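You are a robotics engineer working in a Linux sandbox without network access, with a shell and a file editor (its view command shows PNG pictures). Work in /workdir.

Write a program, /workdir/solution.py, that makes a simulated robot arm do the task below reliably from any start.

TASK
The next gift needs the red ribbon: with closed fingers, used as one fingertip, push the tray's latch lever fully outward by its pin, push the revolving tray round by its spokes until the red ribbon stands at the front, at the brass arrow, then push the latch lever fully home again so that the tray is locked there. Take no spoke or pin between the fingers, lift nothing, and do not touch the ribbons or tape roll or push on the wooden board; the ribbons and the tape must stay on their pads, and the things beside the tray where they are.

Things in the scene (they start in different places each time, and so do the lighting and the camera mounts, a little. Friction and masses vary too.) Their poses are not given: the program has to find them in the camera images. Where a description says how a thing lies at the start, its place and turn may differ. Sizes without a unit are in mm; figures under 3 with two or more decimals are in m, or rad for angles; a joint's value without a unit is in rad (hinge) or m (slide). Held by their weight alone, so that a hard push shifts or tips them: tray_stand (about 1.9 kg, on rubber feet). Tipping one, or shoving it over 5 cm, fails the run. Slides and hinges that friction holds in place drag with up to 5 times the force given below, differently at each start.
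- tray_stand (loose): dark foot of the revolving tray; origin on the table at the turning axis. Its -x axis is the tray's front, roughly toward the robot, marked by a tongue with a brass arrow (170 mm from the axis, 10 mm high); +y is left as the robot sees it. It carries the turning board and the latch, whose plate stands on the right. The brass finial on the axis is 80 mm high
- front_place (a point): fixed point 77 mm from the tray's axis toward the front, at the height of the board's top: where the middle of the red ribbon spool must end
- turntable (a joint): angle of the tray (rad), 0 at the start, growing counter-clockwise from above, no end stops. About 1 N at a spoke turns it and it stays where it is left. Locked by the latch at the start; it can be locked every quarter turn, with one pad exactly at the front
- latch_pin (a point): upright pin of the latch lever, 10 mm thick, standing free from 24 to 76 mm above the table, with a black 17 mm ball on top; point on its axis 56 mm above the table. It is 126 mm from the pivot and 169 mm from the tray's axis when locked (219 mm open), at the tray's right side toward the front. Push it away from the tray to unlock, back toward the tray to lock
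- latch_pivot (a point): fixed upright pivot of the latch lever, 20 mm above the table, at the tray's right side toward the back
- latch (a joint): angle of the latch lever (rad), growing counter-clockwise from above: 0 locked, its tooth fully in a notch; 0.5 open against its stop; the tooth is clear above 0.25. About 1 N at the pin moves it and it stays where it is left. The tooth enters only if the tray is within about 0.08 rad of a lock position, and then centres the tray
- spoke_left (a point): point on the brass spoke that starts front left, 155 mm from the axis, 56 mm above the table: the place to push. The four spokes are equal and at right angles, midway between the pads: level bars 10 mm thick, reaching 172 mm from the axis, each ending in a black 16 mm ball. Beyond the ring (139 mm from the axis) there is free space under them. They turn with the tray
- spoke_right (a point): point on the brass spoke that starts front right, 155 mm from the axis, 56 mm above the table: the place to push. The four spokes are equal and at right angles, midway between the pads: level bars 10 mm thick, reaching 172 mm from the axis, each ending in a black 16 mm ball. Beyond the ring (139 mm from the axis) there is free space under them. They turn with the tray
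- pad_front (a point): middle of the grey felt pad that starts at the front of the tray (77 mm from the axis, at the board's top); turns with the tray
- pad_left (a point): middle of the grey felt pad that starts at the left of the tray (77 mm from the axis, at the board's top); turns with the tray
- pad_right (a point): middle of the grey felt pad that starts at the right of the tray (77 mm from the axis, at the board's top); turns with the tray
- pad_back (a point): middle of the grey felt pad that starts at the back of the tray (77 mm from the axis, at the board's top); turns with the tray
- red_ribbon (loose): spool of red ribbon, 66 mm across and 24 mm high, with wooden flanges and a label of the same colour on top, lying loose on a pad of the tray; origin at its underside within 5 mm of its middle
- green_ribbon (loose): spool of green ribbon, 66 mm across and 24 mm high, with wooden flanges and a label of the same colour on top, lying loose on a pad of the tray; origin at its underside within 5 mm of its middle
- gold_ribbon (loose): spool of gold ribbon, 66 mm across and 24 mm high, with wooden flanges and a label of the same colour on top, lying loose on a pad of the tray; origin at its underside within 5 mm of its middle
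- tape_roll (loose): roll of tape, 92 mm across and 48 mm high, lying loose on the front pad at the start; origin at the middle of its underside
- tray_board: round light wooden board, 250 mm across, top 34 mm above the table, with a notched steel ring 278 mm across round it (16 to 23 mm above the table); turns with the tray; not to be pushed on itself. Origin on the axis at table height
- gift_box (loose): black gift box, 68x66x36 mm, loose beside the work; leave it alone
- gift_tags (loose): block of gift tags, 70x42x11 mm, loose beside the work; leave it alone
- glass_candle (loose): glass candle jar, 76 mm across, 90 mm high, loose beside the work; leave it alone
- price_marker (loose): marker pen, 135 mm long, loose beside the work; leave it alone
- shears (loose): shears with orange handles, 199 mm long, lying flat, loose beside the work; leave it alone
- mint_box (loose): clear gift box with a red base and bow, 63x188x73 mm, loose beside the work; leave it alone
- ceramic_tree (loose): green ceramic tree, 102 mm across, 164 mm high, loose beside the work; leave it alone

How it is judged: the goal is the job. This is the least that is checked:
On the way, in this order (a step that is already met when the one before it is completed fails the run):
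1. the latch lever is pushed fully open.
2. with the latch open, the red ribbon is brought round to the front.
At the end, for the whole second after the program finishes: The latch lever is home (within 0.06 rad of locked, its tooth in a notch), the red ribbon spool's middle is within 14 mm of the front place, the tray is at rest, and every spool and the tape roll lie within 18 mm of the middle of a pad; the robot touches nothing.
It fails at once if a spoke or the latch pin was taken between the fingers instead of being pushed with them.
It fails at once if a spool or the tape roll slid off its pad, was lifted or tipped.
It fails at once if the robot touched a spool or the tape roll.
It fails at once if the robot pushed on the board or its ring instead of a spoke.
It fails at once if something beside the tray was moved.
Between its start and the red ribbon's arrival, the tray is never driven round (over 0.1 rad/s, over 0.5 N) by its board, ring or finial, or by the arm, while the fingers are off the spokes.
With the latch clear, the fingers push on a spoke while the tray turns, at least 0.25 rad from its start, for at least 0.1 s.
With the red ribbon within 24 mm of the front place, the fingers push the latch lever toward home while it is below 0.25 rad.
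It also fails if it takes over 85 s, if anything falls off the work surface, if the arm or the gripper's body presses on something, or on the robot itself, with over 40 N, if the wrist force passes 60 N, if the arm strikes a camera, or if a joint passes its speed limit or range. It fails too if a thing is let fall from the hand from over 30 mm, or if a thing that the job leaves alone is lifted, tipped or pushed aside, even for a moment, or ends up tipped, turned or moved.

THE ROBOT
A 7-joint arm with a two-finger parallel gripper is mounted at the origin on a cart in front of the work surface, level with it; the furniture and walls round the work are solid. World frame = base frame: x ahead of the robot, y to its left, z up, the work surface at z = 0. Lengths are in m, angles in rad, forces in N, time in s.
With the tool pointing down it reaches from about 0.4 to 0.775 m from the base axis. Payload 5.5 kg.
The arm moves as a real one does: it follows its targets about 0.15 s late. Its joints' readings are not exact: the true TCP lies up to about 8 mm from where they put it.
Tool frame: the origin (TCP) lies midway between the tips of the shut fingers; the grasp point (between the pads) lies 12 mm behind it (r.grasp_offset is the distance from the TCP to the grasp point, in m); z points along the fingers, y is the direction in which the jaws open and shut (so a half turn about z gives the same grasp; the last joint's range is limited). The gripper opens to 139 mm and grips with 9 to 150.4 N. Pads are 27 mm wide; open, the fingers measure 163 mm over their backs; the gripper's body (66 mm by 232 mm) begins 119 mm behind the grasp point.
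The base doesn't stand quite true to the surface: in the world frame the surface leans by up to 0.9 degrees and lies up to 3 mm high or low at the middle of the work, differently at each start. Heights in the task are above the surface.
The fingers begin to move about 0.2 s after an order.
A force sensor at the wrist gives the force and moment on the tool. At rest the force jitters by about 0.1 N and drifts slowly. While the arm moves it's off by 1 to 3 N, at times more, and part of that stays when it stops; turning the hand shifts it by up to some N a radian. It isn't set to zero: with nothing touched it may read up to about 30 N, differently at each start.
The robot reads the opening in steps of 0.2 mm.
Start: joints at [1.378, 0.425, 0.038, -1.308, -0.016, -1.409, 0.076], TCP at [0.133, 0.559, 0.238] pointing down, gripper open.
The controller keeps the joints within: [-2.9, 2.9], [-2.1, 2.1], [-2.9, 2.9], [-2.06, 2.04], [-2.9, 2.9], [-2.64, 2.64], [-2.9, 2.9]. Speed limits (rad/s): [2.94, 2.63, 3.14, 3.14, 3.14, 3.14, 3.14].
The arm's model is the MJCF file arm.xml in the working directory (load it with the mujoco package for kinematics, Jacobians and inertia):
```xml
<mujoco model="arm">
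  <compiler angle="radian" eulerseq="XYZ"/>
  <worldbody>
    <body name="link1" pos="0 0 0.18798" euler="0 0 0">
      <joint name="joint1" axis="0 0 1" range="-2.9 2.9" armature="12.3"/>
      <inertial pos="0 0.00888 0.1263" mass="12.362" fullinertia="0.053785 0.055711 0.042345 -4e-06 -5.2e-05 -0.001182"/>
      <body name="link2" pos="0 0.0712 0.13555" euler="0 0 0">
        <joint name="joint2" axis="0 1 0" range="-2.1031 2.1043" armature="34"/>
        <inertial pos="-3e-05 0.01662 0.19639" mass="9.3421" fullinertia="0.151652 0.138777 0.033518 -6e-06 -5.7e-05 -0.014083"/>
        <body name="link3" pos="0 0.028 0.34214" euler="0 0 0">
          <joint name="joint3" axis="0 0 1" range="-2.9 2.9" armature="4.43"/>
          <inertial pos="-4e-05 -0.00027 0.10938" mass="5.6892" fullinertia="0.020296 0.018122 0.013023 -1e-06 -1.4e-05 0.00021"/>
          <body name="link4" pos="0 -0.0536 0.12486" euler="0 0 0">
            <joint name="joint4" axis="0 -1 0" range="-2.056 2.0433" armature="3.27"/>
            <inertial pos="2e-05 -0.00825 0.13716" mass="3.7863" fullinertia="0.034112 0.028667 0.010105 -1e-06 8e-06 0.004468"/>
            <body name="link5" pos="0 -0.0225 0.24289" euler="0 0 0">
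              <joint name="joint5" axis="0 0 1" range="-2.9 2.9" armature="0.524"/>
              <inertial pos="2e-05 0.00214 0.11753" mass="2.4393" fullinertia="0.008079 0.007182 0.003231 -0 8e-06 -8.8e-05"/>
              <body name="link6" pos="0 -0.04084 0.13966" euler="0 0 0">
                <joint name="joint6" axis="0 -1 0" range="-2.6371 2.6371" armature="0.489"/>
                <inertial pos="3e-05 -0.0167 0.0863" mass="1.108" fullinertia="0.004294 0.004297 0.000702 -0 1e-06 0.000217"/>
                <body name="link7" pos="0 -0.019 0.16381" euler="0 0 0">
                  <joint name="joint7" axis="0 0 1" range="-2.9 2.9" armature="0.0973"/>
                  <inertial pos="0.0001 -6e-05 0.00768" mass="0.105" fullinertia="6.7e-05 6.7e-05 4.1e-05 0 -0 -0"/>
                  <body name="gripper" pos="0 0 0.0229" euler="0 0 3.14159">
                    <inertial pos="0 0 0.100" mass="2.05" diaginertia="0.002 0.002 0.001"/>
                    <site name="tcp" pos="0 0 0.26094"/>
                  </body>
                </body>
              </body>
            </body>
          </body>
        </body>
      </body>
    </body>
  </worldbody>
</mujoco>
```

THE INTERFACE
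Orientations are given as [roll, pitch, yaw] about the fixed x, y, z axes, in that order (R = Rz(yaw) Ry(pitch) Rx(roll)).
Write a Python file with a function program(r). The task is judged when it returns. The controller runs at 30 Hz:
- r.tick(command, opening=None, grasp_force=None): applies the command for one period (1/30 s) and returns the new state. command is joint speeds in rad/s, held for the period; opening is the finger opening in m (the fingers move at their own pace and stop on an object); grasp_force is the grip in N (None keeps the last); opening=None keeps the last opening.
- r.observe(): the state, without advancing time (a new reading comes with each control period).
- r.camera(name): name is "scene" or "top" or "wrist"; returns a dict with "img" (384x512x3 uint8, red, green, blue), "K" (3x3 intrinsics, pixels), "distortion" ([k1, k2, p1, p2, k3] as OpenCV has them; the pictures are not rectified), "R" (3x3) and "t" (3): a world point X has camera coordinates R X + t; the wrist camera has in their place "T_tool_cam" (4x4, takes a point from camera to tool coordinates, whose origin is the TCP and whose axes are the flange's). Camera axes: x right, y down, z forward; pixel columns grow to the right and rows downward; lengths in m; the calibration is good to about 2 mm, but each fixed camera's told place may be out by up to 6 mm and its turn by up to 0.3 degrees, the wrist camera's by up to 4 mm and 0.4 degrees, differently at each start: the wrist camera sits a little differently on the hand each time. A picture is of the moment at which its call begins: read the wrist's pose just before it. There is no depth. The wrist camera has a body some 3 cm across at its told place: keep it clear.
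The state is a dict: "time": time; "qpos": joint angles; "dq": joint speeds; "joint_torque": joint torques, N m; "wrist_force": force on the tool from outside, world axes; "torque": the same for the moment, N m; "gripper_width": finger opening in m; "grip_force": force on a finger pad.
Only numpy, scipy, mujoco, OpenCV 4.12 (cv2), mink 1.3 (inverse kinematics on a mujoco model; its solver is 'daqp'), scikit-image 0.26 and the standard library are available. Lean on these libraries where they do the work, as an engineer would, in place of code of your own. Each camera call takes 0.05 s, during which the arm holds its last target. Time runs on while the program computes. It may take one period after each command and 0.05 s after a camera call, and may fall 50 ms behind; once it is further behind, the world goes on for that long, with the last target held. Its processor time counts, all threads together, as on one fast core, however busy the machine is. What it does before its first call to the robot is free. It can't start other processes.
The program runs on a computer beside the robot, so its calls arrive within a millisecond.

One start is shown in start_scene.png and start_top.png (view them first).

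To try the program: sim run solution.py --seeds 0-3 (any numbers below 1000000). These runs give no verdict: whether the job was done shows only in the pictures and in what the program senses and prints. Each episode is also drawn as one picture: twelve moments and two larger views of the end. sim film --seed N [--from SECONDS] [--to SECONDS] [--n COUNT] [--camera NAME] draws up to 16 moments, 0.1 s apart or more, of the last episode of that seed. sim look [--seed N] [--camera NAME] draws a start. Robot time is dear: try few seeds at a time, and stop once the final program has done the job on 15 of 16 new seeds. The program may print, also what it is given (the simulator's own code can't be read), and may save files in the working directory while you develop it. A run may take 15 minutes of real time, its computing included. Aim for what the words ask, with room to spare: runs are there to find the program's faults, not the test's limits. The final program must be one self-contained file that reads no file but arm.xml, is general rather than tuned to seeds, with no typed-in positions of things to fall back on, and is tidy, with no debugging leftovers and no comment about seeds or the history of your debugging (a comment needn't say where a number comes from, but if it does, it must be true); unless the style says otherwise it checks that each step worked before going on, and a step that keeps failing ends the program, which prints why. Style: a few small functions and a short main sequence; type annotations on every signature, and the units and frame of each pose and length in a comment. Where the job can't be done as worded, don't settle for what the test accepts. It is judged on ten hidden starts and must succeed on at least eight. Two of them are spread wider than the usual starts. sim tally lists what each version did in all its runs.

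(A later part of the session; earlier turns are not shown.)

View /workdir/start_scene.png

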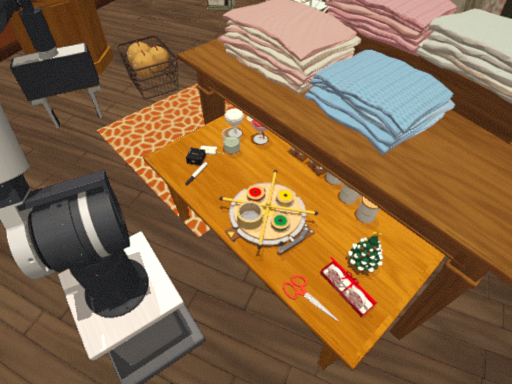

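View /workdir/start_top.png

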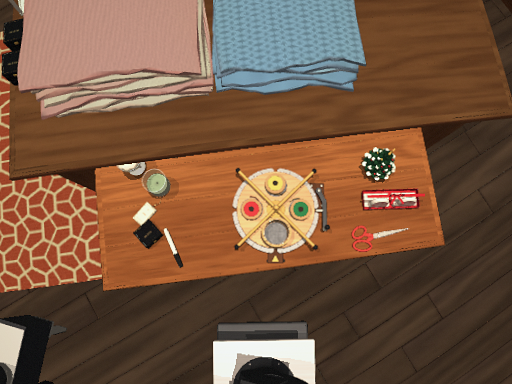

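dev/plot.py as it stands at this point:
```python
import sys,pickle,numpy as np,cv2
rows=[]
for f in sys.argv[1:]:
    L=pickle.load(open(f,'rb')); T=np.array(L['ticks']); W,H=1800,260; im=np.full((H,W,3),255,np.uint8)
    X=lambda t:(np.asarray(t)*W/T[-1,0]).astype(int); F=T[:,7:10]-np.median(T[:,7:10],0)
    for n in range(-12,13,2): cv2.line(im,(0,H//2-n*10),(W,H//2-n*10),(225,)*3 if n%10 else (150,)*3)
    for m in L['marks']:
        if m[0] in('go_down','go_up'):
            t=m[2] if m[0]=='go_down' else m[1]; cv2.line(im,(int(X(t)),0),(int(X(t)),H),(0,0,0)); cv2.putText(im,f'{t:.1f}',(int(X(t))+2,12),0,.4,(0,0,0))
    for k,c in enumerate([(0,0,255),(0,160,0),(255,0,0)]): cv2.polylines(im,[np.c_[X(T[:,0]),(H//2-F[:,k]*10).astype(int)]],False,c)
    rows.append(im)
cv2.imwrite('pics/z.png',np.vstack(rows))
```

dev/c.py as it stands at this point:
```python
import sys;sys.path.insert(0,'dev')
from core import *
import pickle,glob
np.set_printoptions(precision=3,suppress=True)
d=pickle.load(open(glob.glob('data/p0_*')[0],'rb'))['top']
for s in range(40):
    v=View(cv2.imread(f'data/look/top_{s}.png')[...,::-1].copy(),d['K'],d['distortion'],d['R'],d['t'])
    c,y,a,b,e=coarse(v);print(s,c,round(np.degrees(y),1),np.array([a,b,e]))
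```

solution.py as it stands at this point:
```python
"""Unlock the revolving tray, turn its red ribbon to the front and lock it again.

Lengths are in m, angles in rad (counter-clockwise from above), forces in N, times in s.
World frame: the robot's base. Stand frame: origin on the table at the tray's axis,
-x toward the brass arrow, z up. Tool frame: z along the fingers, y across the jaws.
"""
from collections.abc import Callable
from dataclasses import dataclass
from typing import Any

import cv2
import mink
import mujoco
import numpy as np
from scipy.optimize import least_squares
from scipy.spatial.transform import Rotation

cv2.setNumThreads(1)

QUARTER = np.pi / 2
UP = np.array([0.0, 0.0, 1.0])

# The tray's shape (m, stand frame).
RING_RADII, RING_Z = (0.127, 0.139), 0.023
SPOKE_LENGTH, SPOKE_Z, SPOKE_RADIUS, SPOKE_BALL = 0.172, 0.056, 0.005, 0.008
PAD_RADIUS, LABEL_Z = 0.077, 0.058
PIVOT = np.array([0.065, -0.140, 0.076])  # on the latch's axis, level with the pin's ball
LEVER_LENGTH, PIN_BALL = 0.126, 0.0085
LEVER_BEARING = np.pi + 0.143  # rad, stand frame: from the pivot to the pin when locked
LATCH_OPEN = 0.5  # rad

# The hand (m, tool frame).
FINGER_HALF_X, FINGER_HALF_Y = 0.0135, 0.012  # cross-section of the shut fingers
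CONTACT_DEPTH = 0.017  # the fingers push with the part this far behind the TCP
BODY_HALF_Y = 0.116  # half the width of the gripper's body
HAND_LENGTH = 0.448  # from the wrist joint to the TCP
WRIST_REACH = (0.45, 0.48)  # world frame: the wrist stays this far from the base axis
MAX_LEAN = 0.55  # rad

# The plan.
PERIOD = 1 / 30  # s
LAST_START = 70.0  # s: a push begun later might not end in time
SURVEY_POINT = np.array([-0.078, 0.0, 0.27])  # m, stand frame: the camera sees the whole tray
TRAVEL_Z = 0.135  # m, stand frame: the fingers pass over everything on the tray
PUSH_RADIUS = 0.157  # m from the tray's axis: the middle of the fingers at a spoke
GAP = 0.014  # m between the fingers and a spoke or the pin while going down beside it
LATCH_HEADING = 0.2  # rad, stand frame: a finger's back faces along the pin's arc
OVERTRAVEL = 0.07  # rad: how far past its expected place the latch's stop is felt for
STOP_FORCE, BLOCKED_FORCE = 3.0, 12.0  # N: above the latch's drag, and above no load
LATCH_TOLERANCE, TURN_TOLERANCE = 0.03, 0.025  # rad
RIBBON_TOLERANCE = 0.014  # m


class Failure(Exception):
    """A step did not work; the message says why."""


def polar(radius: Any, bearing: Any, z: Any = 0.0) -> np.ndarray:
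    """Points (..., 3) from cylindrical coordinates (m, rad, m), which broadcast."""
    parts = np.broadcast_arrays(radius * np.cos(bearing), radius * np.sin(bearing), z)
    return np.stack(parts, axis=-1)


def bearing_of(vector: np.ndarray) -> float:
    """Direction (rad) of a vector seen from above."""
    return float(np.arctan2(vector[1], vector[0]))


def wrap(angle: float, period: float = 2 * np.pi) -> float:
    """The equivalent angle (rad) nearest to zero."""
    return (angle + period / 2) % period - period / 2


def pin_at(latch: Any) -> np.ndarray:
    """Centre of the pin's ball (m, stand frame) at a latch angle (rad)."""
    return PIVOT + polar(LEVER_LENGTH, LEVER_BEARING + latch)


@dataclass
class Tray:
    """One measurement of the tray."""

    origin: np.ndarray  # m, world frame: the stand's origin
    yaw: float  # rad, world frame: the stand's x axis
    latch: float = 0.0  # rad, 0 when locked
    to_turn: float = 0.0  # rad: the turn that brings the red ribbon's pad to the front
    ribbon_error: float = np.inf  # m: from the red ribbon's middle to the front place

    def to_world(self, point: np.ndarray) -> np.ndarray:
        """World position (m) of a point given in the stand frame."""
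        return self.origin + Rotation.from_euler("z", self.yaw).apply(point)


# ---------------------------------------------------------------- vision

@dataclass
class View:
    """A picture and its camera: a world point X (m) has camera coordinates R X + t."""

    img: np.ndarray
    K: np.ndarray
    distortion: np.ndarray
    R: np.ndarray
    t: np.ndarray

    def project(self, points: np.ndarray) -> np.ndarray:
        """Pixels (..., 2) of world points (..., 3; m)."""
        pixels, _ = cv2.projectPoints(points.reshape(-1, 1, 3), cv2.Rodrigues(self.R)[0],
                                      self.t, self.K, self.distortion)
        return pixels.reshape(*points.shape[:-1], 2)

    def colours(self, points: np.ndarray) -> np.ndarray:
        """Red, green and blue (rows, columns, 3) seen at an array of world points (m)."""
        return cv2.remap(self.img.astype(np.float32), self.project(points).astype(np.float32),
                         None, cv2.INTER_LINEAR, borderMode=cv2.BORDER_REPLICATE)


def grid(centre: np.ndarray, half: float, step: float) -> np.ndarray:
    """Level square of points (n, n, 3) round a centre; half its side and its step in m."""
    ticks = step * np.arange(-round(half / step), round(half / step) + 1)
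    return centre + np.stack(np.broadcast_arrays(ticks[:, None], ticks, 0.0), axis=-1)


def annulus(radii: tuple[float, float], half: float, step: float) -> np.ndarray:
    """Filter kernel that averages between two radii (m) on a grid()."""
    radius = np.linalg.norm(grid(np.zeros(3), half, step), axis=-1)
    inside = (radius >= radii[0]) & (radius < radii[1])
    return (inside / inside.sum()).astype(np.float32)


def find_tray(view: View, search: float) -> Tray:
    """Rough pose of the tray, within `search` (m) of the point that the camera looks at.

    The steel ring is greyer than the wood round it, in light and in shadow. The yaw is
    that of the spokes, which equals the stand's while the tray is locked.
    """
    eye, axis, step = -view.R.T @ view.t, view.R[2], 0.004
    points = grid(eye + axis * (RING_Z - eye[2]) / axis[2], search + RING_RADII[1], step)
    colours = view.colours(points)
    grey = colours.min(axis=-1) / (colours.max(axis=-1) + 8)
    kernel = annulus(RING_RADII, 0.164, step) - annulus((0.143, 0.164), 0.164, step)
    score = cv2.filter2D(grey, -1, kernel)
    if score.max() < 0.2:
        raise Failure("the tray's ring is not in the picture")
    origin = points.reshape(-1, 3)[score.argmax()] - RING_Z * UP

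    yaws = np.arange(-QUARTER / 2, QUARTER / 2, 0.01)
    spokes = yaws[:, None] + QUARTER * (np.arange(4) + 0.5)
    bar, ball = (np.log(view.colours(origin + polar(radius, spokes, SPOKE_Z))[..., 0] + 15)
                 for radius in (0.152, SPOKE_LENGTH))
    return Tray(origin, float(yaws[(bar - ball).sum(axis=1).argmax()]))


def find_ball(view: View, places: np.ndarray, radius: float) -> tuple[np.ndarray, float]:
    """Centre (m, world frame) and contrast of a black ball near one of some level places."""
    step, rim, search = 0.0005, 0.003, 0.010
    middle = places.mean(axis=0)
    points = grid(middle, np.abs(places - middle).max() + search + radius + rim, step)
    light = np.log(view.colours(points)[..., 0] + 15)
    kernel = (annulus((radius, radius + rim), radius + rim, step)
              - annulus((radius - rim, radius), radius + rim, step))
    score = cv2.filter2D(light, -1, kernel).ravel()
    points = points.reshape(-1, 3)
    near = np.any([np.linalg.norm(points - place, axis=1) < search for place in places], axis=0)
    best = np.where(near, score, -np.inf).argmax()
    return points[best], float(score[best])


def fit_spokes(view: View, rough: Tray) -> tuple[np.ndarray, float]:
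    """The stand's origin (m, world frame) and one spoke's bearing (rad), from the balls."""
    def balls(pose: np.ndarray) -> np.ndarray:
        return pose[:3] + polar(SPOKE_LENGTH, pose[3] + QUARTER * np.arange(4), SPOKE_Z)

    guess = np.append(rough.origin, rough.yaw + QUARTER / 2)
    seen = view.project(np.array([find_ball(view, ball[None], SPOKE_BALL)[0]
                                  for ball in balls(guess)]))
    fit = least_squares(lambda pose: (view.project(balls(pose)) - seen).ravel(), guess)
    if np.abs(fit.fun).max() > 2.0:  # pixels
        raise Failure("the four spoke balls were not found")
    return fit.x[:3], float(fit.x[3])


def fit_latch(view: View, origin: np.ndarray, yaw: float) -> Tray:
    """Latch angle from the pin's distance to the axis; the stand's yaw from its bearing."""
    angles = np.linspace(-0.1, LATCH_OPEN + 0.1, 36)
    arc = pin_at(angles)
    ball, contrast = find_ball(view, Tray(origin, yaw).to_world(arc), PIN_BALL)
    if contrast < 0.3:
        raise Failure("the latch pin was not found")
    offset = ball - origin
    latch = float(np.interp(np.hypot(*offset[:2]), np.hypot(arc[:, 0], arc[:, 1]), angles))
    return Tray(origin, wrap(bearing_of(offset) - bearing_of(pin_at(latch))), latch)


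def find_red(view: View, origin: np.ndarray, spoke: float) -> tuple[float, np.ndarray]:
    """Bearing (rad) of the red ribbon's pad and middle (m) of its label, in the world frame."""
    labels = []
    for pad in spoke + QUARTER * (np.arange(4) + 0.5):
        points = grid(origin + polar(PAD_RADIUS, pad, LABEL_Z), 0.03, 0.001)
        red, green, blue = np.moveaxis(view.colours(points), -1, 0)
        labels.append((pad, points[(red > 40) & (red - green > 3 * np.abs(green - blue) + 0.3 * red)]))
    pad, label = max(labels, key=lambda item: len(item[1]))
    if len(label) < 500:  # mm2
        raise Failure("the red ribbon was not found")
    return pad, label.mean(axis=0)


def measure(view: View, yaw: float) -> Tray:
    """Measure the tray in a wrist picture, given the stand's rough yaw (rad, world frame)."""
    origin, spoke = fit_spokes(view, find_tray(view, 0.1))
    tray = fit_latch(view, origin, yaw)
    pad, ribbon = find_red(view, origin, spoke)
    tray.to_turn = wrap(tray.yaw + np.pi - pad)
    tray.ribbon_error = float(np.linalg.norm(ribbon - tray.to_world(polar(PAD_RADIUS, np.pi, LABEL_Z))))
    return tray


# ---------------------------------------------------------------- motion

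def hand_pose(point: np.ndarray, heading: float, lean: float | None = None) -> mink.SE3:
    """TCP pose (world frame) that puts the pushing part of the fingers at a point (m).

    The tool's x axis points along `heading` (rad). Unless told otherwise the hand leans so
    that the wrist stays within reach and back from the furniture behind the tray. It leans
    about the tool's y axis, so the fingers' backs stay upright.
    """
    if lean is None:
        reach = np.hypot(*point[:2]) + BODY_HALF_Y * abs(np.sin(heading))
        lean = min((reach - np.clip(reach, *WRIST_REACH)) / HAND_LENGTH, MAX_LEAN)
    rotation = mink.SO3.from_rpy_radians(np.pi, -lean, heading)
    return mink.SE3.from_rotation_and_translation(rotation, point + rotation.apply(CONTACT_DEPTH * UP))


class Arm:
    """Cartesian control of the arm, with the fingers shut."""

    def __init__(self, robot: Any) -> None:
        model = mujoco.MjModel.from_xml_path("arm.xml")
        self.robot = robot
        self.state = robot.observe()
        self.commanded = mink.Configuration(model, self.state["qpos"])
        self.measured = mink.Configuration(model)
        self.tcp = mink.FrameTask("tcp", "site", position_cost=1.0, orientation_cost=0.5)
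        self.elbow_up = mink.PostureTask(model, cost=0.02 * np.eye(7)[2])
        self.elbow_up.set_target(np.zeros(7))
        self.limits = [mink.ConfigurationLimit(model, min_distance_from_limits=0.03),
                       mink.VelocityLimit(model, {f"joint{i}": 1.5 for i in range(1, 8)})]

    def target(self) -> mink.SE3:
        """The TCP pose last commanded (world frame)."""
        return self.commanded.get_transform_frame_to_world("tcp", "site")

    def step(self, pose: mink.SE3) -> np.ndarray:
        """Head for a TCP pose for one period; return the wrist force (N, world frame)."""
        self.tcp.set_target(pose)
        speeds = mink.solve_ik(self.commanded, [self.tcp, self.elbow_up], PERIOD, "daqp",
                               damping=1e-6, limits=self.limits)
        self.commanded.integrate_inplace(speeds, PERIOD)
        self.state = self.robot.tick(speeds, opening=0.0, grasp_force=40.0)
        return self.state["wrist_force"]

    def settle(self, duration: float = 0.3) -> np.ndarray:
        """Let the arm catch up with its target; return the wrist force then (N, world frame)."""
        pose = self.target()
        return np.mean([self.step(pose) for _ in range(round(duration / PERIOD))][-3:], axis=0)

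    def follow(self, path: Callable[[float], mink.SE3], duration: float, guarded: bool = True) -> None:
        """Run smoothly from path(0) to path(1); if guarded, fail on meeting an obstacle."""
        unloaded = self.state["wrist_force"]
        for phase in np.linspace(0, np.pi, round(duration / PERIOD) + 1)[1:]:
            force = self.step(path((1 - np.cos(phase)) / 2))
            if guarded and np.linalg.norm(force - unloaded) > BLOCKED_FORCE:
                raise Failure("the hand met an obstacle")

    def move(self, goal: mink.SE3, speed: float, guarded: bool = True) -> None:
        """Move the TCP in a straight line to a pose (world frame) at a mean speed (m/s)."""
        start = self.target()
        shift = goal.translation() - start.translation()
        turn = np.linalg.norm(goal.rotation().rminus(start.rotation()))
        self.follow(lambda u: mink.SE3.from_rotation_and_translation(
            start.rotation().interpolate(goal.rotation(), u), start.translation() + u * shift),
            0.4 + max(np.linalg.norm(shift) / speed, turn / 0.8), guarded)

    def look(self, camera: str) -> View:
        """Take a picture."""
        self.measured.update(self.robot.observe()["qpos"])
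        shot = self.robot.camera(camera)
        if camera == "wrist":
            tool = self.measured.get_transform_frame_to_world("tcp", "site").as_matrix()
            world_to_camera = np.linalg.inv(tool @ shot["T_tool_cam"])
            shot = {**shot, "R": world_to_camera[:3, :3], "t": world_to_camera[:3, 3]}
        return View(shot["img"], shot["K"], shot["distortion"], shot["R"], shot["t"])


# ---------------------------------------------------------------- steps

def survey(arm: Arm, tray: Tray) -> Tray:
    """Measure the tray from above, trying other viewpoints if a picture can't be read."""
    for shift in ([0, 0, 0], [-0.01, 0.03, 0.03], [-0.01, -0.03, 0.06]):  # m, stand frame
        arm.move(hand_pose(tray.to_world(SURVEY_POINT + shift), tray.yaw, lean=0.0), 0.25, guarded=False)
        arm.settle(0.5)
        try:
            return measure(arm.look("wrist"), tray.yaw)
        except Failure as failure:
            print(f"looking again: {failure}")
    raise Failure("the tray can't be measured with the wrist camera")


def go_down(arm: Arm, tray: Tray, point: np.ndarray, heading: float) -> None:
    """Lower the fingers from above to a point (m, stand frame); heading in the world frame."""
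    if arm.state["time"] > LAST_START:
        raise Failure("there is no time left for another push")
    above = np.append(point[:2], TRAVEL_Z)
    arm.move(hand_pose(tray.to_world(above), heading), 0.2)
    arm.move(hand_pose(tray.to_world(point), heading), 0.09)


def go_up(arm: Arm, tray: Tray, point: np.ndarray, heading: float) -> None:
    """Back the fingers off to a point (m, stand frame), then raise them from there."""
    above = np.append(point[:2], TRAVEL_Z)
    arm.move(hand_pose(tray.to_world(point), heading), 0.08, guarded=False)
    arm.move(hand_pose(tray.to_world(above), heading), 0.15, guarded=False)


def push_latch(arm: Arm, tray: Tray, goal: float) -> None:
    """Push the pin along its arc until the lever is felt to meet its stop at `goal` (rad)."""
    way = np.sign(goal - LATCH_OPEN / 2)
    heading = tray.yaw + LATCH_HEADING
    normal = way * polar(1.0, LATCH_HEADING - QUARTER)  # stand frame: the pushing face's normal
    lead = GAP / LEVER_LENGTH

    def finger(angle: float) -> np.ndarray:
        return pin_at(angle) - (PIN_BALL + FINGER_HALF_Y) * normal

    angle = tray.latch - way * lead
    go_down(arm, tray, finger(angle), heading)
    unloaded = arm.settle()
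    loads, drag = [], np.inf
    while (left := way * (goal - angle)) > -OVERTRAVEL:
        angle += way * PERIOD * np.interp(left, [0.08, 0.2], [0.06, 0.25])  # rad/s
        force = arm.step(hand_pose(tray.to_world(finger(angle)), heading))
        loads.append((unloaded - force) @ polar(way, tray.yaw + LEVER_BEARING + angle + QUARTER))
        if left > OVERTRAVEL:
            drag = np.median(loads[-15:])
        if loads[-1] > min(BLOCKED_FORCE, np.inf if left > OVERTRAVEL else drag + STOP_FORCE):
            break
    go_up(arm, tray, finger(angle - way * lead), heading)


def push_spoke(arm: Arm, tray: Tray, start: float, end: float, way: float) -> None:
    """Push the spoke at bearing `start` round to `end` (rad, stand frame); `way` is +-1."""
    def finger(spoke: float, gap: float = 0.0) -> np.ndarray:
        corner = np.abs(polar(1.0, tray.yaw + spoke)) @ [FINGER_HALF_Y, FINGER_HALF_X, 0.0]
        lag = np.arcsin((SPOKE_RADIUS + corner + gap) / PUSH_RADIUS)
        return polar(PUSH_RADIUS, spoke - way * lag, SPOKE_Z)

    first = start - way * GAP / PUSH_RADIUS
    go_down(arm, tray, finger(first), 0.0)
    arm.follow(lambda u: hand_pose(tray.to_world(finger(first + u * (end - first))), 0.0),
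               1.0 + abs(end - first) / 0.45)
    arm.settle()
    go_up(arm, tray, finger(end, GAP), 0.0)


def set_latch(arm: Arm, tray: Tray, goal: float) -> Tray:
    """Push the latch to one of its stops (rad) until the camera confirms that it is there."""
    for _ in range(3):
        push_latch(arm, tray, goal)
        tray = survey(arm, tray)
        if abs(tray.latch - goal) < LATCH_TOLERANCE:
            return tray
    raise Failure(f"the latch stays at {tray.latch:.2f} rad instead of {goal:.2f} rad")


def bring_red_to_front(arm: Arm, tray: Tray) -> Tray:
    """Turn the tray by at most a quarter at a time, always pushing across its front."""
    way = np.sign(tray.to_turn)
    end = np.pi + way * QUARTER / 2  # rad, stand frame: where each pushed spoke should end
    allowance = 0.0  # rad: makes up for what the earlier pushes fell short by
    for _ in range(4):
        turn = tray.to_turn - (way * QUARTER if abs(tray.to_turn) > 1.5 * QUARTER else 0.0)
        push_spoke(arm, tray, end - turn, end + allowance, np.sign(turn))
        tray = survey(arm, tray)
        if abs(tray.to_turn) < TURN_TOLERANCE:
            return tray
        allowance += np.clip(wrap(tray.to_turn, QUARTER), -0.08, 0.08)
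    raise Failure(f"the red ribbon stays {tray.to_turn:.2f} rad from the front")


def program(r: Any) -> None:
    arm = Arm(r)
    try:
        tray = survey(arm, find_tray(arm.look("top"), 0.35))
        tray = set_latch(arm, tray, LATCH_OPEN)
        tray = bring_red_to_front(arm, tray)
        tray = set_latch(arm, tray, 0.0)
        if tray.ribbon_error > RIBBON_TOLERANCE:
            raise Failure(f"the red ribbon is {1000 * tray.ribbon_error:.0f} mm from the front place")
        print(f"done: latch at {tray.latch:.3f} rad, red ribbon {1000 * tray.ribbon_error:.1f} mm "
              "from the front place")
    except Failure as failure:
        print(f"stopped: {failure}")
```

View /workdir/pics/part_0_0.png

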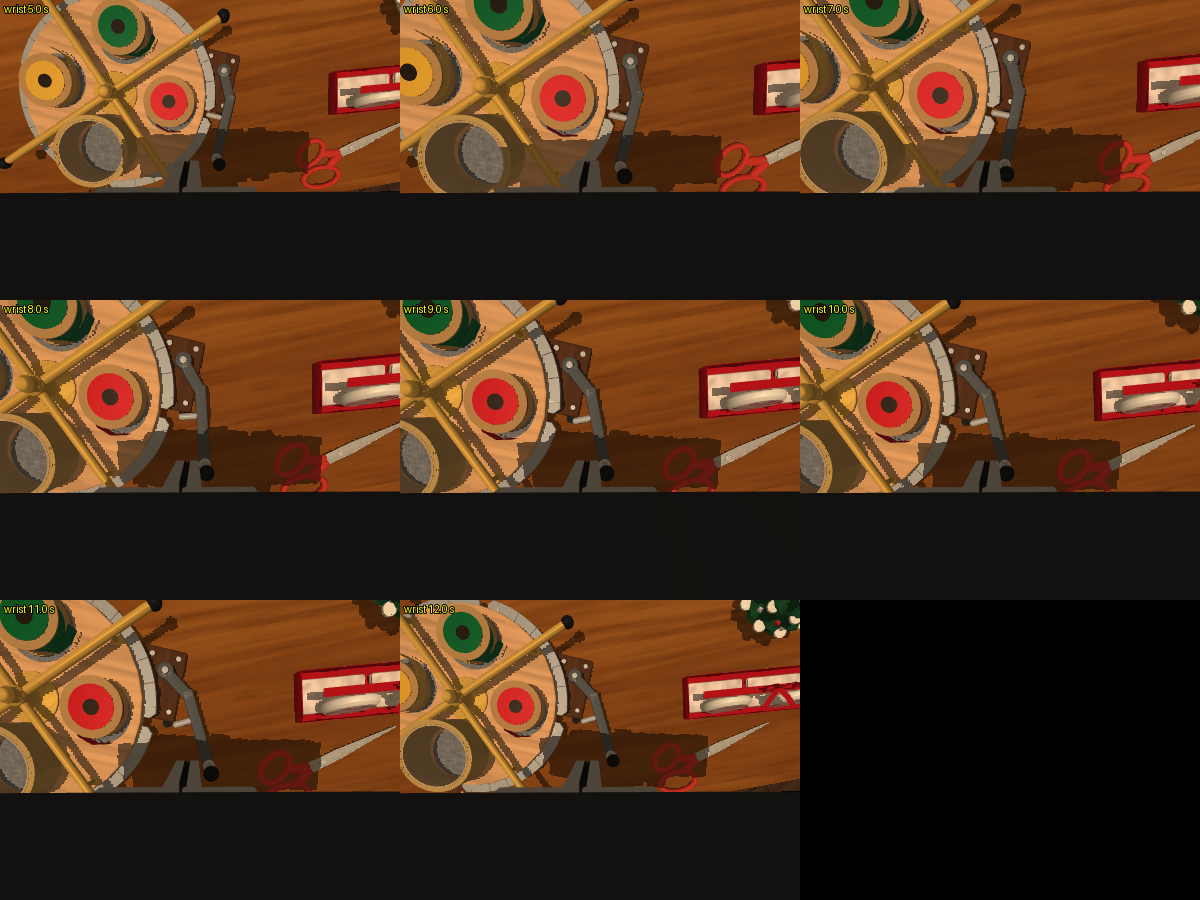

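```bash
cd /workdir; cat > solution.py <<'E'
"""Unlock the revolving tray, turn its red ribbon to the front and lock it again.

The top camera finds the tray roughly. The wrist camera measures it before and after every
push, and the back of one of the shut fingers does the pushing.

Lengths are in m, angles in rad (counter-clockwise from above), forces in N, times in s.
World frame: the robot's base. Stand frame: origin on the table at the tray's axis,
-x toward the brass arrow, z up. Tool frame: z along the fingers, y across the jaws.
"""
from collections.abc import Callable
from dataclasses import dataclass
from typing import Any

import cv2
import mink
import mujoco
import numpy as np
from scipy.optimize import least_squares
from scipy.spatial.transform import Rotation

cv2.setNumThreads(1)

QUARTER = np.pi / 2
UP = np.array([0.0, 0.0, 1.0])

# The tray's shape (m, stand frame).
RING_RADII, RING_Z = (0.127, 0.139), 0.023
SPOKE_LENGTH, SPOKE_Z = 0.173, 0.056  # to the centre of a spoke's ball
SPOKE_RADIUS, SPOKE_BALL_RADIUS = 0.005, 0.008
PAD_RADIUS, LABEL_Z = 0.077, 0.058  # from the axis to a pad's middle; top of a spool
PIVOT = np.array([0.065, -0.140, 0.068])  # on the latch's axis, level with the pin's ball
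LEVER_LENGTH, PIN_BALL_RADIUS = 0.126, 0.0085
LEVER_BEARING = np.pi + 0.143  # rad: from the pivot to the pin when locked
LATCH_HOME, LATCH_OPEN = 0.0, 0.5  # rad

# The hand (m, tool frame).
FINGER_HALF_X, FINGER_HALF_Y = 0.0135, 0.012  # cross-section of the shut fingers
CONTACT_DEPTH = 0.016  # the fingers push with the part this far behind the TCP
BODY_HALF_Y = 0.116  # half the width of the gripper's body
HAND_LENGTH = 0.448  # from the wrist joint to the TCP

# The motions.
PERIOD = 1 / 30  # s
LAST_START = 70.0  # s: a push begun later might not end in time
UPRIGHT_REACH = (0.45, 0.48)  # m from the base axis: nearer or farther, the hand leans
MAX_LEAN = 0.55  # rad
SURVEY_POINT = np.array([-0.078, 0.0, 0.27])  # m, stand frame: the whole tray is in view
TRAVEL_Z = 0.13  # m, stand frame: the fingers pass over everything on the tray
PUSH_RADIUS = 0.157  # m from the tray's axis to the middle of the fingers at a spoke
GAP = 0.014  # m between the fingers and a spoke or the pin while going down or up beside it
LATCH_HEADING = 0.2  # rad, stand frame: turns a finger's back to face along the pin's arc
STOP_WINDOW = 0.07  # rad each side of its expected place in which a latch stop is felt for
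STOP_FORCE, BLOCKED_FORCE = 8.0, 12.0  # N: both above the strongest drag, 5 N
SENSOR_SHIFT = 6.0  # N allowed for each rad that the hand turns

# The checks.
LATCH_TOLERANCE, TURN_TOLERANCE = 0.03, 0.025  # rad
RIBBON_TOLERANCE = 0.014  # m


class Failure(Exception):
    """A step did not work; the message says why."""


class Blocked(Failure):
    """The hand met an obstacle and has backed off."""


# ---------------------------------------------------------------- geometry

def polar(radius: float, bearing: float | np.ndarray, z: float = 0.0) -> np.ndarray:
    """Points (..., 3; m) at a radius (m), one or more bearings (rad) and a height (m)."""
    parts = np.broadcast_arrays(radius * np.cos(bearing), radius * np.sin(bearing), z)
    return np.stack(parts, axis=-1)


def bearing_of(vector: np.ndarray) -> float:
    """Direction (rad) of a vector seen from above."""
    return float(np.arctan2(vector[1], vector[0]))


def wrap(angle: float, period: float = 2 * np.pi) -> float:
    """The equivalent angle (rad) nearest to zero."""
    return (angle + period / 2) % period - period / 2


def pin_at(latch: float | np.ndarray) -> np.ndarray:
    """Centre of the pin's ball (m, stand frame) at one or more latch angles (rad)."""
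    return PIVOT + polar(LEVER_LENGTH, LEVER_BEARING + latch)


@dataclass
class Tray:
    """One measurement of the tray."""

    origin: np.ndarray  # m, world frame: the stand's origin
    yaw: float  # rad, world frame: the stand's x axis
    latch: float = LATCH_HOME  # rad
    to_turn: float = 0.0  # rad: the turn that brings the red ribbon's pad to the front
    ribbon_error: float = np.inf  # m from the red ribbon's middle to the front place

    def to_world(self, point: np.ndarray) -> np.ndarray:
        """World position (m) of a point given in the stand frame."""
        return self.origin + Rotation.from_euler("z", self.yaw).apply(point)


# ---------------------------------------------------------------- vision

@dataclass
class View:
    """A picture and its camera: a world point X (m) has camera coordinates R X + t."""

    img: np.ndarray
    K: np.ndarray
    distortion: np.ndarray
    R: np.ndarray
    t: np.ndarray

    def project(self, points: np.ndarray) -> np.ndarray:
        """Pixels (..., 2) of world points (..., 3; m)."""
        pixels, _ = cv2.projectPoints(points.reshape(-1, 1, 3), cv2.Rodrigues(self.R)[0],
                                      self.t, self.K, self.distortion)
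        return pixels.reshape(*points.shape[:-1], 2)

    def colours(self, points: np.ndarray) -> np.ndarray:
        """Red, green and blue seen at world points (rows, columns, 3; m)."""
        return cv2.remap(self.img.astype(np.float32), self.project(points).astype(np.float32),
                         None, cv2.INTER_LINEAR, borderMode=cv2.BORDER_REPLICATE)

    def lightness(self, points: np.ndarray) -> np.ndarray:
        """Logarithm of the red seen at world points (m): high on wood and brass."""
        return np.log(self.colours(points)[..., 0] + 15)


def grid(centre: np.ndarray, half: float, step: float) -> np.ndarray:
    """Level square of points (n, n, 3) round a centre; half its side and its step in m."""
    ticks = step * np.arange(-round(half / step), round(half / step) + 1)
    return centre + np.stack(np.broadcast_arrays(ticks[:, None], ticks, 0.0), axis=-1)


def edge_score(image: np.ndarray, step: float, inner: float, edge: float, outer: float) -> np.ndarray:
    """At each point of a grid, the mean just inside a circle less the mean just outside.

    The grid's step and the three radii that bound the two bands are in m.
    """
    radius = np.linalg.norm(grid(np.zeros(3), outer, step), axis=-1)
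    inside, outside = (radius >= inner) & (radius < edge), (radius >= edge) & (radius < outer)
    return cv2.filter2D(image, -1, inside / inside.sum() - outside / outside.sum()).ravel()


def find_tray(view: View, search: float) -> Tray:
    """Rough pose of the tray, within `search` (m) of the point that the camera looks at.

    The steel ring is greyer than the wood round it, in light and in shadow. The yaw is
    that of the spokes, which equals the stand's while the tray is locked.
    """
    eye, axis, step = -view.R.T @ view.t, view.R[2], 0.003
    points = grid(eye + axis * (RING_Z - eye[2]) / axis[2], search + RING_RADII[1], step)
    colours = view.colours(points)
    grey = colours.min(axis=-1) / (colours.max(axis=-1) + 8)
    score = edge_score(grey, step, *RING_RADII, RING_RADII[1] + 0.022)
    if score.max() < 0.2:
        raise Failure("the tray's ring was not found")
    origin = points.reshape(-1, 3)[score.argmax()] - RING_Z * UP

    yaws = np.arange(-QUARTER / 2, QUARTER / 2, 0.01)
    spokes = yaws[:, None] + QUARTER * (np.arange(4) + 0.5)
    bar = view.lightness(origin + polar(SPOKE_LENGTH - 0.02, spokes, SPOKE_Z))
    ball = view.lightness(origin + polar(SPOKE_LENGTH, spokes, SPOKE_Z))
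    return Tray(origin, float(yaws[(bar - ball).sum(axis=1).argmax()]))


def find_ball(view: View, places: np.ndarray, radius: float) -> tuple[np.ndarray, float]:
    """Centre and contrast of a black ball near one of some level places (m, world frame)."""
    step, rim, search = 0.0005, 0.003, 0.013
    middle = places.mean(axis=0)
    points = grid(middle, np.abs(places - middle).max() + search + radius + rim, step)
    score = edge_score(-view.lightness(points), step, radius - rim, radius, radius + rim)
    points = points.reshape(-1, 3)
    near = np.any([np.linalg.norm(points - place, axis=1) < search for place in places], axis=0)
    best = np.where(near, score, -np.inf).argmax()
    return points[best], float(score[best])


def fit_spokes(view: View, rough: Tray) -> tuple[np.ndarray, float]:
    """The stand's origin (m) and one spoke's bearing (rad) in the world frame."""
    def balls(pose: np.ndarray) -> np.ndarray:
        return pose[:3] + polar(SPOKE_LENGTH, pose[3] + QUARTER * np.arange(4), SPOKE_Z)

    def pixel_errors(pose: np.ndarray, used: np.ndarray) -> np.ndarray:
        return (view.project(balls(pose)) - seen)[used].ravel()

    guess = np.append(rough.origin, rough.yaw + QUARTER / 2)
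    seen = view.project(np.array([find_ball(view, place[None], SPOKE_BALL_RADIUS)[0]
                                  for place in balls(guess)]))
    # All four balls if they agree, otherwise the best three.
    for choices in (np.ones((1, 4), bool), ~np.eye(4, dtype=bool)):
        fits = [least_squares(pixel_errors, guess, args=(used,)) for used in choices]
        fit = min(fits, key=lambda result: result.cost)
        if np.abs(fit.fun).max() < 1.5:
            return fit.x[:3], float(fit.x[3])
    raise Failure("the spokes' balls were not found")


def fit_latch(view: View, origin: np.ndarray, yaw: float) -> Tray:
    """Get the latch angle from the pin's distance to the axis, the yaw from its bearing.

    `origin` (m) is the stand's and `yaw` (rad) its rough yaw, both in the world frame.
    """
    angles = np.linspace(LATCH_HOME - 0.08, LATCH_OPEN + 0.08, 23)
    arc = pin_at(angles)
    ball, contrast = find_ball(view, Tray(origin, yaw).to_world(arc), PIN_BALL_RADIUS)
    if contrast < 0.3:
        raise Failure("the latch pin was not found")
    offset = ball - origin
    latch = float(np.interp(np.hypot(*offset[:2]), np.hypot(arc[:, 0], arc[:, 1]), angles))
    return Tray(origin, wrap(bearing_of(offset) - bearing_of(pin_at(latch))), latch)


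def find_red(view: View, origin: np.ndarray, spoke: float) -> tuple[float, np.ndarray]:
    """Bearing (rad) of the red ribbon's pad and middle (m) of its label, in the world frame."""
    labels = {}
    for pad in spoke + QUARTER * (np.arange(4) + 0.5):
        points = grid(origin + polar(PAD_RADIUS, pad, LABEL_Z), 0.03, 0.001)
        red, green, blue = np.moveaxis(view.colours(points), -1, 0)
        labels[pad] = points[red - green > 3 * np.abs(green - blue) + 0.3 * red + 5]
    pad = max(labels, key=lambda bearing: len(labels[bearing]))
    if len(labels[pad]) < 500:  # square mm
        raise Failure("the red ribbon was not found")
    return pad, labels[pad].mean(axis=0)


def measure(view: View, yaw: float) -> Tray:
    """Measure the tray in a wrist picture, given the stand's rough yaw (rad, world frame)."""
    origin, spoke = fit_spokes(view, find_tray(view, 0.1))
    tray = fit_latch(view, origin, yaw)
    pad, ribbon = find_red(view, origin, spoke)
    front_place = tray.to_world(polar(PAD_RADIUS, np.pi, LABEL_Z))
    tray.to_turn = wrap(tray.yaw + np.pi - pad)
    tray.ribbon_error = float(np.linalg.norm(ribbon - front_place))
    return tray


# ---------------------------------------------------------------- motion

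def hand_pose(point: np.ndarray, heading: float, upright: bool = False) -> mink.SE3:
    """TCP pose that puts the pushing part of the fingers at a point (m), in the world frame.

    The tool's x axis points along `heading` (rad). Unless `upright`, the hand leans so that
    the wrist stays within reach and the body stays back from the furniture behind the tray.
    It leans about the tool's y axis, which keeps the fingers' backs vertical.
    """
    reach = np.hypot(*point[:2]) + BODY_HALF_Y * abs(np.sin(heading))
    lean = min((reach - np.clip(reach, *UPRIGHT_REACH)) / HAND_LENGTH, MAX_LEAN)
    rotation = mink.SO3.from_rpy_radians(np.pi, 0.0 if upright else -lean, heading)
    tcp = point + rotation.apply(np.array([0.0, 0.0, CONTACT_DEPTH]))
    return mink.SE3.from_rotation_and_translation(rotation, tcp)


class Arm:
    """Cartesian control of the arm, with the fingers shut."""

    def __init__(self, robot: Any) -> None:
        model = mujoco.MjModel.from_xml_path("arm.xml")
        self.robot = robot
        self.state = robot.observe()
        self.commanded = mink.Configuration(model, self.state["qpos"])
        self.measured = mink.Configuration(model)
        self.tcp = mink.FrameTask("tcp", "site", position_cost=1.0, orientation_cost=0.5)
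        self.elbow_up = mink.PostureTask(model, cost=np.array([0, 0, 0.02, 0, 0, 0, 0]))
        self.elbow_up.set_target(np.zeros(7))
        self.limits = [mink.ConfigurationLimit(model, min_distance_from_limits=0.03),
                       mink.VelocityLimit(model, {f"joint{i}": 1.5 for i in range(1, 8)})]

    def target(self) -> mink.SE3:
        """The TCP pose last commanded (world frame)."""
        return self.commanded.get_transform_frame_to_world("tcp", "site")

    def step(self, pose: mink.SE3) -> np.ndarray:
        """Head for a TCP pose for one period; return the wrist force (N); world frame."""
        self.tcp.set_target(pose)
        speeds = mink.solve_ik(self.commanded, [self.tcp, self.elbow_up], PERIOD, "daqp",
                               damping=1e-6, limits=self.limits)
        self.commanded.integrate_inplace(speeds, PERIOD)
        self.state = self.robot.tick(speeds, opening=0.0, grasp_force=40.0)
        return self.state["wrist_force"]

    def settle(self, duration: float = 0.3) -> np.ndarray:
        """Let the arm catch up with its target; return the wrist force then (N, world frame)."""
        pose = self.target()
        forces = [self.step(pose) for _ in range(round(duration / PERIOD))]
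        return np.mean(forces[-3:], axis=0)

    def follow(self, path: Callable[[float], mink.SE3], duration: float, limit: float) -> None:
        """Run smoothly from path(0) to path(1); back off if the force changes by `limit` (N)."""
        unloaded = self.state["wrist_force"]
        progress = (1 - np.cos(np.linspace(0, np.pi, round(duration / PERIOD) + 1))) / 2
        for index, along in enumerate(progress):
            if np.linalg.norm(self.step(path(along)) - unloaded) > limit:
                for back in progress[index::-1][:20]:
                    self.step(path(back))
                raise Blocked("the hand met an obstacle")

    def move(self, goal: mink.SE3, speed: float, limit: float = BLOCKED_FORCE) -> None:
        """Move the TCP straight to a pose (world frame) at about `speed` (m/s)."""
        start = self.target()
        shift = goal.translation() - start.translation()
        turn = np.linalg.norm(goal.rotation().rminus(start.rotation()))

        def path(along: float) -> mink.SE3:
            return mink.SE3.from_rotation_and_translation(
                start.rotation().interpolate(goal.rotation(), along),
                start.translation() + along * shift)

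        duration = 0.4 + max(np.linalg.norm(shift) / speed, turn / 0.7)
        self.follow(path, duration, limit + SENSOR_SHIFT * turn)

    def look(self, camera: str) -> View:
        """Take a picture."""
        self.measured.update(self.robot.observe()["qpos"])
        shot = self.robot.camera(camera)
        if camera == "wrist":
            tool = self.measured.get_transform_frame_to_world("tcp", "site").as_matrix()
            world_to_camera = np.linalg.inv(tool @ shot["T_tool_cam"])
            shot = {**shot, "R": world_to_camera[:3, :3], "t": world_to_camera[:3, 3]}
        return View(shot["img"], shot["K"], shot["distortion"], shot["R"], shot["t"])


# ---------------------------------------------------------------- steps

def survey(arm: Arm, tray: Tray) -> Tray:
    """Measure the tray from above, trying other viewpoints if a picture can't be read."""
    for shift in ([0, 0, 0], [-0.01, 0.05, 0.03], [-0.01, -0.05, 0.06]):  # m, stand frame
        arm.move(hand_pose(tray.to_world(SURVEY_POINT + shift), tray.yaw, upright=True), 0.25)
        arm.settle(0.5)
        try:
            return measure(arm.look("wrist"), tray.yaw)
        except Failure as failure:
            print(f"unreadable picture: {failure}")
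    raise Failure("the tray can't be measured with the wrist camera")


def go_down(arm: Arm, tray: Tray, point: np.ndarray, heading: float) -> None:
    """Lower the fingers to a point (m, stand frame) at a heading (rad, world frame)."""
    arm.move(hand_pose(tray.to_world(np.append(point[:2], TRAVEL_Z)), heading), 0.2)
    arm.move(hand_pose(tray.to_world(point), heading), 0.08)


def go_up(arm: Arm, tray: Tray) -> None:
    """Raise the fingers straight up to the travelling height, if they are below it."""
    pose = arm.target()
    rise = tray.origin[2] + TRAVEL_Z - CONTACT_DEPTH - pose.translation()[2]
    arm.move(mink.SE3.from_translation(max(rise, 0.0) * UP) @ pose, 0.15)


def push_latch(arm: Arm, tray: Tray, goal: float) -> None:
    """Push the pin along its arc until the lever is felt to meet its stop at `goal` (rad)."""
    way = 1.0 if goal == LATCH_OPEN else -1.0
    heading = tray.yaw + LATCH_HEADING
    lead = way * GAP / LEVER_LENGTH

    def finger(latch: float) -> np.ndarray:
        """Middle of the fingers (m, stand frame) when they touch the pin at a latch angle."""
        return pin_at(latch) - polar(way * (PIN_BALL_RADIUS + FINGER_HALF_Y), LATCH_HEADING - QUARTER)

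    angle = tray.latch - lead
    go_down(arm, tray, finger(angle), heading)
    unloaded = arm.settle()
    while (left := way * (goal - angle)) > -STOP_WINDOW:
        angle += way * PERIOD * np.interp(left, [STOP_WINDOW, 0.2], [0.05, 0.25])  # rad/s
        force = arm.step(hand_pose(tray.to_world(finger(angle)), heading))
        load = (unloaded - force) @ polar(way, tray.yaw + LEVER_BEARING + angle + QUARTER)
        if load > (STOP_FORCE if left < STOP_WINDOW else BLOCKED_FORCE):
            break
    arm.move(hand_pose(tray.to_world(finger(angle - lead)), heading), 0.08, limit=np.inf)


def push_spoke(arm: Arm, tray: Tray, start: float, end: float) -> None:
    """Push the spoke at bearing `start` round to `end` (rad, stand frame).

    The hand stays square to the robot, which keeps its wide body off the furniture.
    """
    way = np.sign(end - start)
    lead = way * GAP / PUSH_RADIUS
    first = start - lead

    def finger(spoke: float) -> np.ndarray:
        """Middle of the fingers (m, stand frame) when they touch a spoke at a bearing."""
        corner = np.abs(polar(1.0, tray.yaw + spoke)) @ [FINGER_HALF_Y, FINGER_HALF_X, 0.0]
        lag = np.arcsin((SPOKE_RADIUS + corner) / PUSH_RADIUS)
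        return polar(PUSH_RADIUS, spoke - way * lag, SPOKE_Z)

    go_down(arm, tray, finger(first), 0.0)
    arm.follow(lambda along: hand_pose(tray.to_world(finger(first + along * (end - first))), 0.0),
               1.0 + abs(end - first) / 0.45, BLOCKED_FORCE)
    arm.settle()
    arm.move(hand_pose(tray.to_world(finger(end - lead)), 0.0), 0.08, limit=np.inf)


def push_and_look(arm: Arm, tray: Tray, push: Callable[..., None], *angles: float) -> Tray:
    """Make one push, lift the fingers clear and measure what it did."""
    if arm.state["time"] > LAST_START:
        raise Failure("there is no time left for another push")
    try:
        push(arm, tray, *angles)
    except Blocked as blocked:
        print(f"push given up: {blocked}")
    go_up(arm, tray)
    return survey(arm, tray)


def set_latch(arm: Arm, tray: Tray, goal: float) -> Tray:
    """Push the latch to one of its stops (rad) until the camera confirms that it is there."""
    for _ in range(3):
        tray = push_and_look(arm, tray, push_latch, goal)
        if abs(tray.latch - goal) < LATCH_TOLERANCE:
            return tray
    raise Failure(f"the latch stays at {tray.latch:.2f} rad instead of {goal:.2f} rad")


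def bring_red_to_front(arm: Arm, tray: Tray) -> Tray:
    """Turn the tray about a quarter at a time, always pushing across its front."""
    way = np.sign(tray.to_turn)
    end = np.pi + way * QUARTER / 2  # rad, stand frame: where each pushed spoke should end
    allowance = 0.0  # rad: makes up for what the earlier pushes missed by
    for _ in range(4):
        turn = tray.to_turn if abs(tray.to_turn) < 1.25 * QUARTER else wrap(tray.to_turn - way * QUARTER)
        tray = push_and_look(arm, tray, push_spoke, end - turn + allowance, end + allowance)
        if abs(tray.to_turn) < TURN_TOLERANCE:
            return tray
        miss = wrap(tray.to_turn, QUARTER)
        if abs(miss) < 0.1:  # a larger miss is an interrupted push, not an error of aim
            allowance += miss
    raise Failure(f"the red ribbon stays {tray.to_turn:.2f} rad from the front")


def program(r: Any) -> None:
    """Open the latch, bring the red ribbon to the front, shut the latch; `r` is the robot."""
    arm = Arm(r)
    try:
        tray = survey(arm, find_tray(arm.look("top"), 0.35))
        tray = set_latch(arm, tray, LATCH_OPEN)
        tray = bring_red_to_front(arm, tray)
        tray = set_latch(arm, tray, LATCH_HOME)
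        if tray.ribbon_error > RIBBON_TOLERANCE:
            raise Failure(f"the red ribbon is {tray.ribbon_error:.3f} m from the front place")
        print(f"done: latch at {tray.latch:.3f} rad, "
              f"red ribbon {tray.ribbon_error:.4f} m from the front place")
    except Failure as failure:
        print(f"stopped: {failure}")
E
cat > dev/h.py <<'E'
import sys;sys.path.insert(0,'.')
import solution as S,pickle,glob,numpy as np,cv2
d=pickle.load(open(glob.glob('data/p0_*')[0],'rb'))['top']
es=S.edge_score
def e(*a):
    r=es(*a); sc.append(r.max()); return r
S.edge_score=e
for s in range(40):
    sc=[];T=S.find_tray(S.View(cv2.imread(f'data/look/top_{s}.png')[...,::-1].copy(),d['K'],d['distortion'],d['R'],d['t']),.35)
    print(s,T.origin[:2].round(3),round(np.degrees(T.yaw),1),round(sc[0],2),end=' | ')
E
python dev/h.py; echo; mkdir -p data/old; mv data/r_* data/old; cat solution.py dev/wrap.py > dev/logged.py; sim run dev/logged.py --seeds 0,2,15; python dev/plot.py data/r_*
```

View /workdir/pics/z.png

```text
0 [0.588 0.069] -15.8 0.42 | 1 [0.609 0.066] 13.4 0.39 | 2 [ 0.633 -0.069] -12.3 0.37 | 3 [0.594 0.021] 3.7 0.44 | 4 [0.543 0.117] -1.5 0.47 | 5 [0.621 0.015] -6.6 0.41 | 6 [0.606 0.15 ] -6.0 0.44 | 7 [0.606 0.045] -8.3 0.42 | 8 [0.567 0.096] 11.7 0.46 | 9 [0.585 0.099] -10.6 0.43 | 10 [0.582 0.042] -10.6 0.36 | 11 [0.579 0.114] -16.9 0.39 | 12 [0.585 0.006] -15.8 0.42 | 13 [ 0.624 -0.039] 5.4 0.41 | 14 [0.552 0.033] 11.7 0.41 | 15 [0.6   0.048] -15.8 0.46 | 16 [0.57  0.069] -4.3 0.42 | 17 [ 0.618 -0.057] -15.8 0.36 | 18 [ 0.606 -0.012] -8.3 0.35 | 19 [ 0.606 -0.024] -14.1 0.36 | 20 [ 0.618 -0.048] 2.6 0.37 | 21 [0.567 0.132] -15.8 0.37 | 22 [0.573 0.108] 4.8 0.42 | 23 [ 0.639 -0.006] -12.3 0.36 | 24 [0.567 0.108] 1.4 0.49 | 25 [ 0.606 -0.108] -5.5 0.34 | 26 [0.561 0.183] 16.9 0.39 | 27 [0.627 0.153] -3.2 0.39 | 28 [0.588 0.165] 14.6 0.47 | 29 [ 0.564 -0.03 ] -7.8 0.38 | 30 [ 0.588 -0.06 ] 2.6 0.39 | 31 [0.606 0.03 ] -14.1 0.45 | 32 [0.585 0.147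] -3.2 0.46 | 33 [0.57  0.051] -12.3 0.45 | 34 [0.603 0.189] 7.1 0.41 | 35 [ 0.585 -0.033] 15.7 0.38 | 36 [ 0.561 -0.069] -2.6 0.39 | 37 [0.549 0.105] -9.5 0.42 | 38 [0.555 0.03 ] 4.8 0.4 | 39 [0.564 0.147] -4.9 0.44 | 
seed 0: ran (37.36 s, 0.14 s of it while the program computed)
  peaks (forces smoothed over 0.04 s; joint_speed as a share of its limit): {'wrist_N': 9.39, 'joint_speed': 0.25}
  printed:
    t=3.4 o=[580.1  77.6   4.2] yaw=-0.281 latch=0.001 turn=-1.566 rib=112.7
    t=14.3 o=[580.1  77.6   3.8] yaw=-0.280 latch=0.496 turn=-1.567 rib=112.9
    t=25.3 o=[580.1  77.6   3.5] yaw=-0.280 latch=0.502 turn=-0.000 rib=6.1
    t=36.0 o=[579.9  77.6   3.7] yaw=-0.279 latch=0.001 turn=0.001 rib=6.0
    done: latch at 0.001 rad, red ribbon 0.0060 m from the front place
    data/r_214990341.pkl
seed 2: ran (49.13 s, 0.07 s of it while the program computed)
  peaks (forces smoothed over 0.04 s; joint_speed as a share of its limit): {'wrist_N': 11.82, 'joint_speed': 0.28}
  printed:
    t=4.0 o=[605.  -75.9  -2.7] yaw=-0.243 latch=0.003 turn=-3.140 rib=155.9
    t=14.8 o=[604.8 -75.9  -3.3] yaw=-0.249 latch=0.512 turn=3.138 rib=156.2
    t=25.8 o=[605.1 -76.   -3. ] yaw=-0.247 latch=0.506 turn=1.621 rib=110.1
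    t=36.9 o=[604.9 -76.1  -2.8] yaw=-0.245 latch=0.501 turn=0.001 rib=5.1
    t=47.8 o=[604.9 -76.   -2.9] yaw=-0.243 latch=0.003 turn=0.003 rib=5.0
    done: latch at 0.003 rad, red ribbon 0.0050 m from the front place
    data/r_215001398.pkl
seed 15: ran (45.27 s, 0.07 s of it while the program computed)
  peaks (forces smoothed over 0.04 s; joint_speed as a share of its limit): {'wrist_N': 11.03, 'joint_speed': 0.25}
  printed:
    t=3.5 o=[585.6  51.2  -0.6] yaw=-0.268 latch=0.003 turn=1.574 rib=109.5
    t=15.2 o=[585.7  51.2  -0.7] yaw=-0.271 latch=0.504 turn=1.573 rib=109.3
    t=26.2 o=[585.8  51.    0. ] yaw=-0.269 latch=0.496 turn=0.075 rib=7.1
    t=33.8 o=[585.6  51.3  -0.9] yaw=-0.268 latch=0.502 turn=-0.001 rib=1.6
    t=43.9 o=[ 5.856e+02  5.090e+01 -5.000e-01] yaw=-0.268 latch=0.001 turn=-0.002 rib=1.7
    done: latch at 0.001 rad, red ribbon 0.0017 m from the front place
    data/r_214998216.pkl
seed 0 drawn, picture: /workdir/pics/film_9_0.png
seed 2 drawn, picture: /workdir/pics/film_9_2.png
seed 15 drawn, picture: /workdir/pics/film_9_15.png
3 run
```

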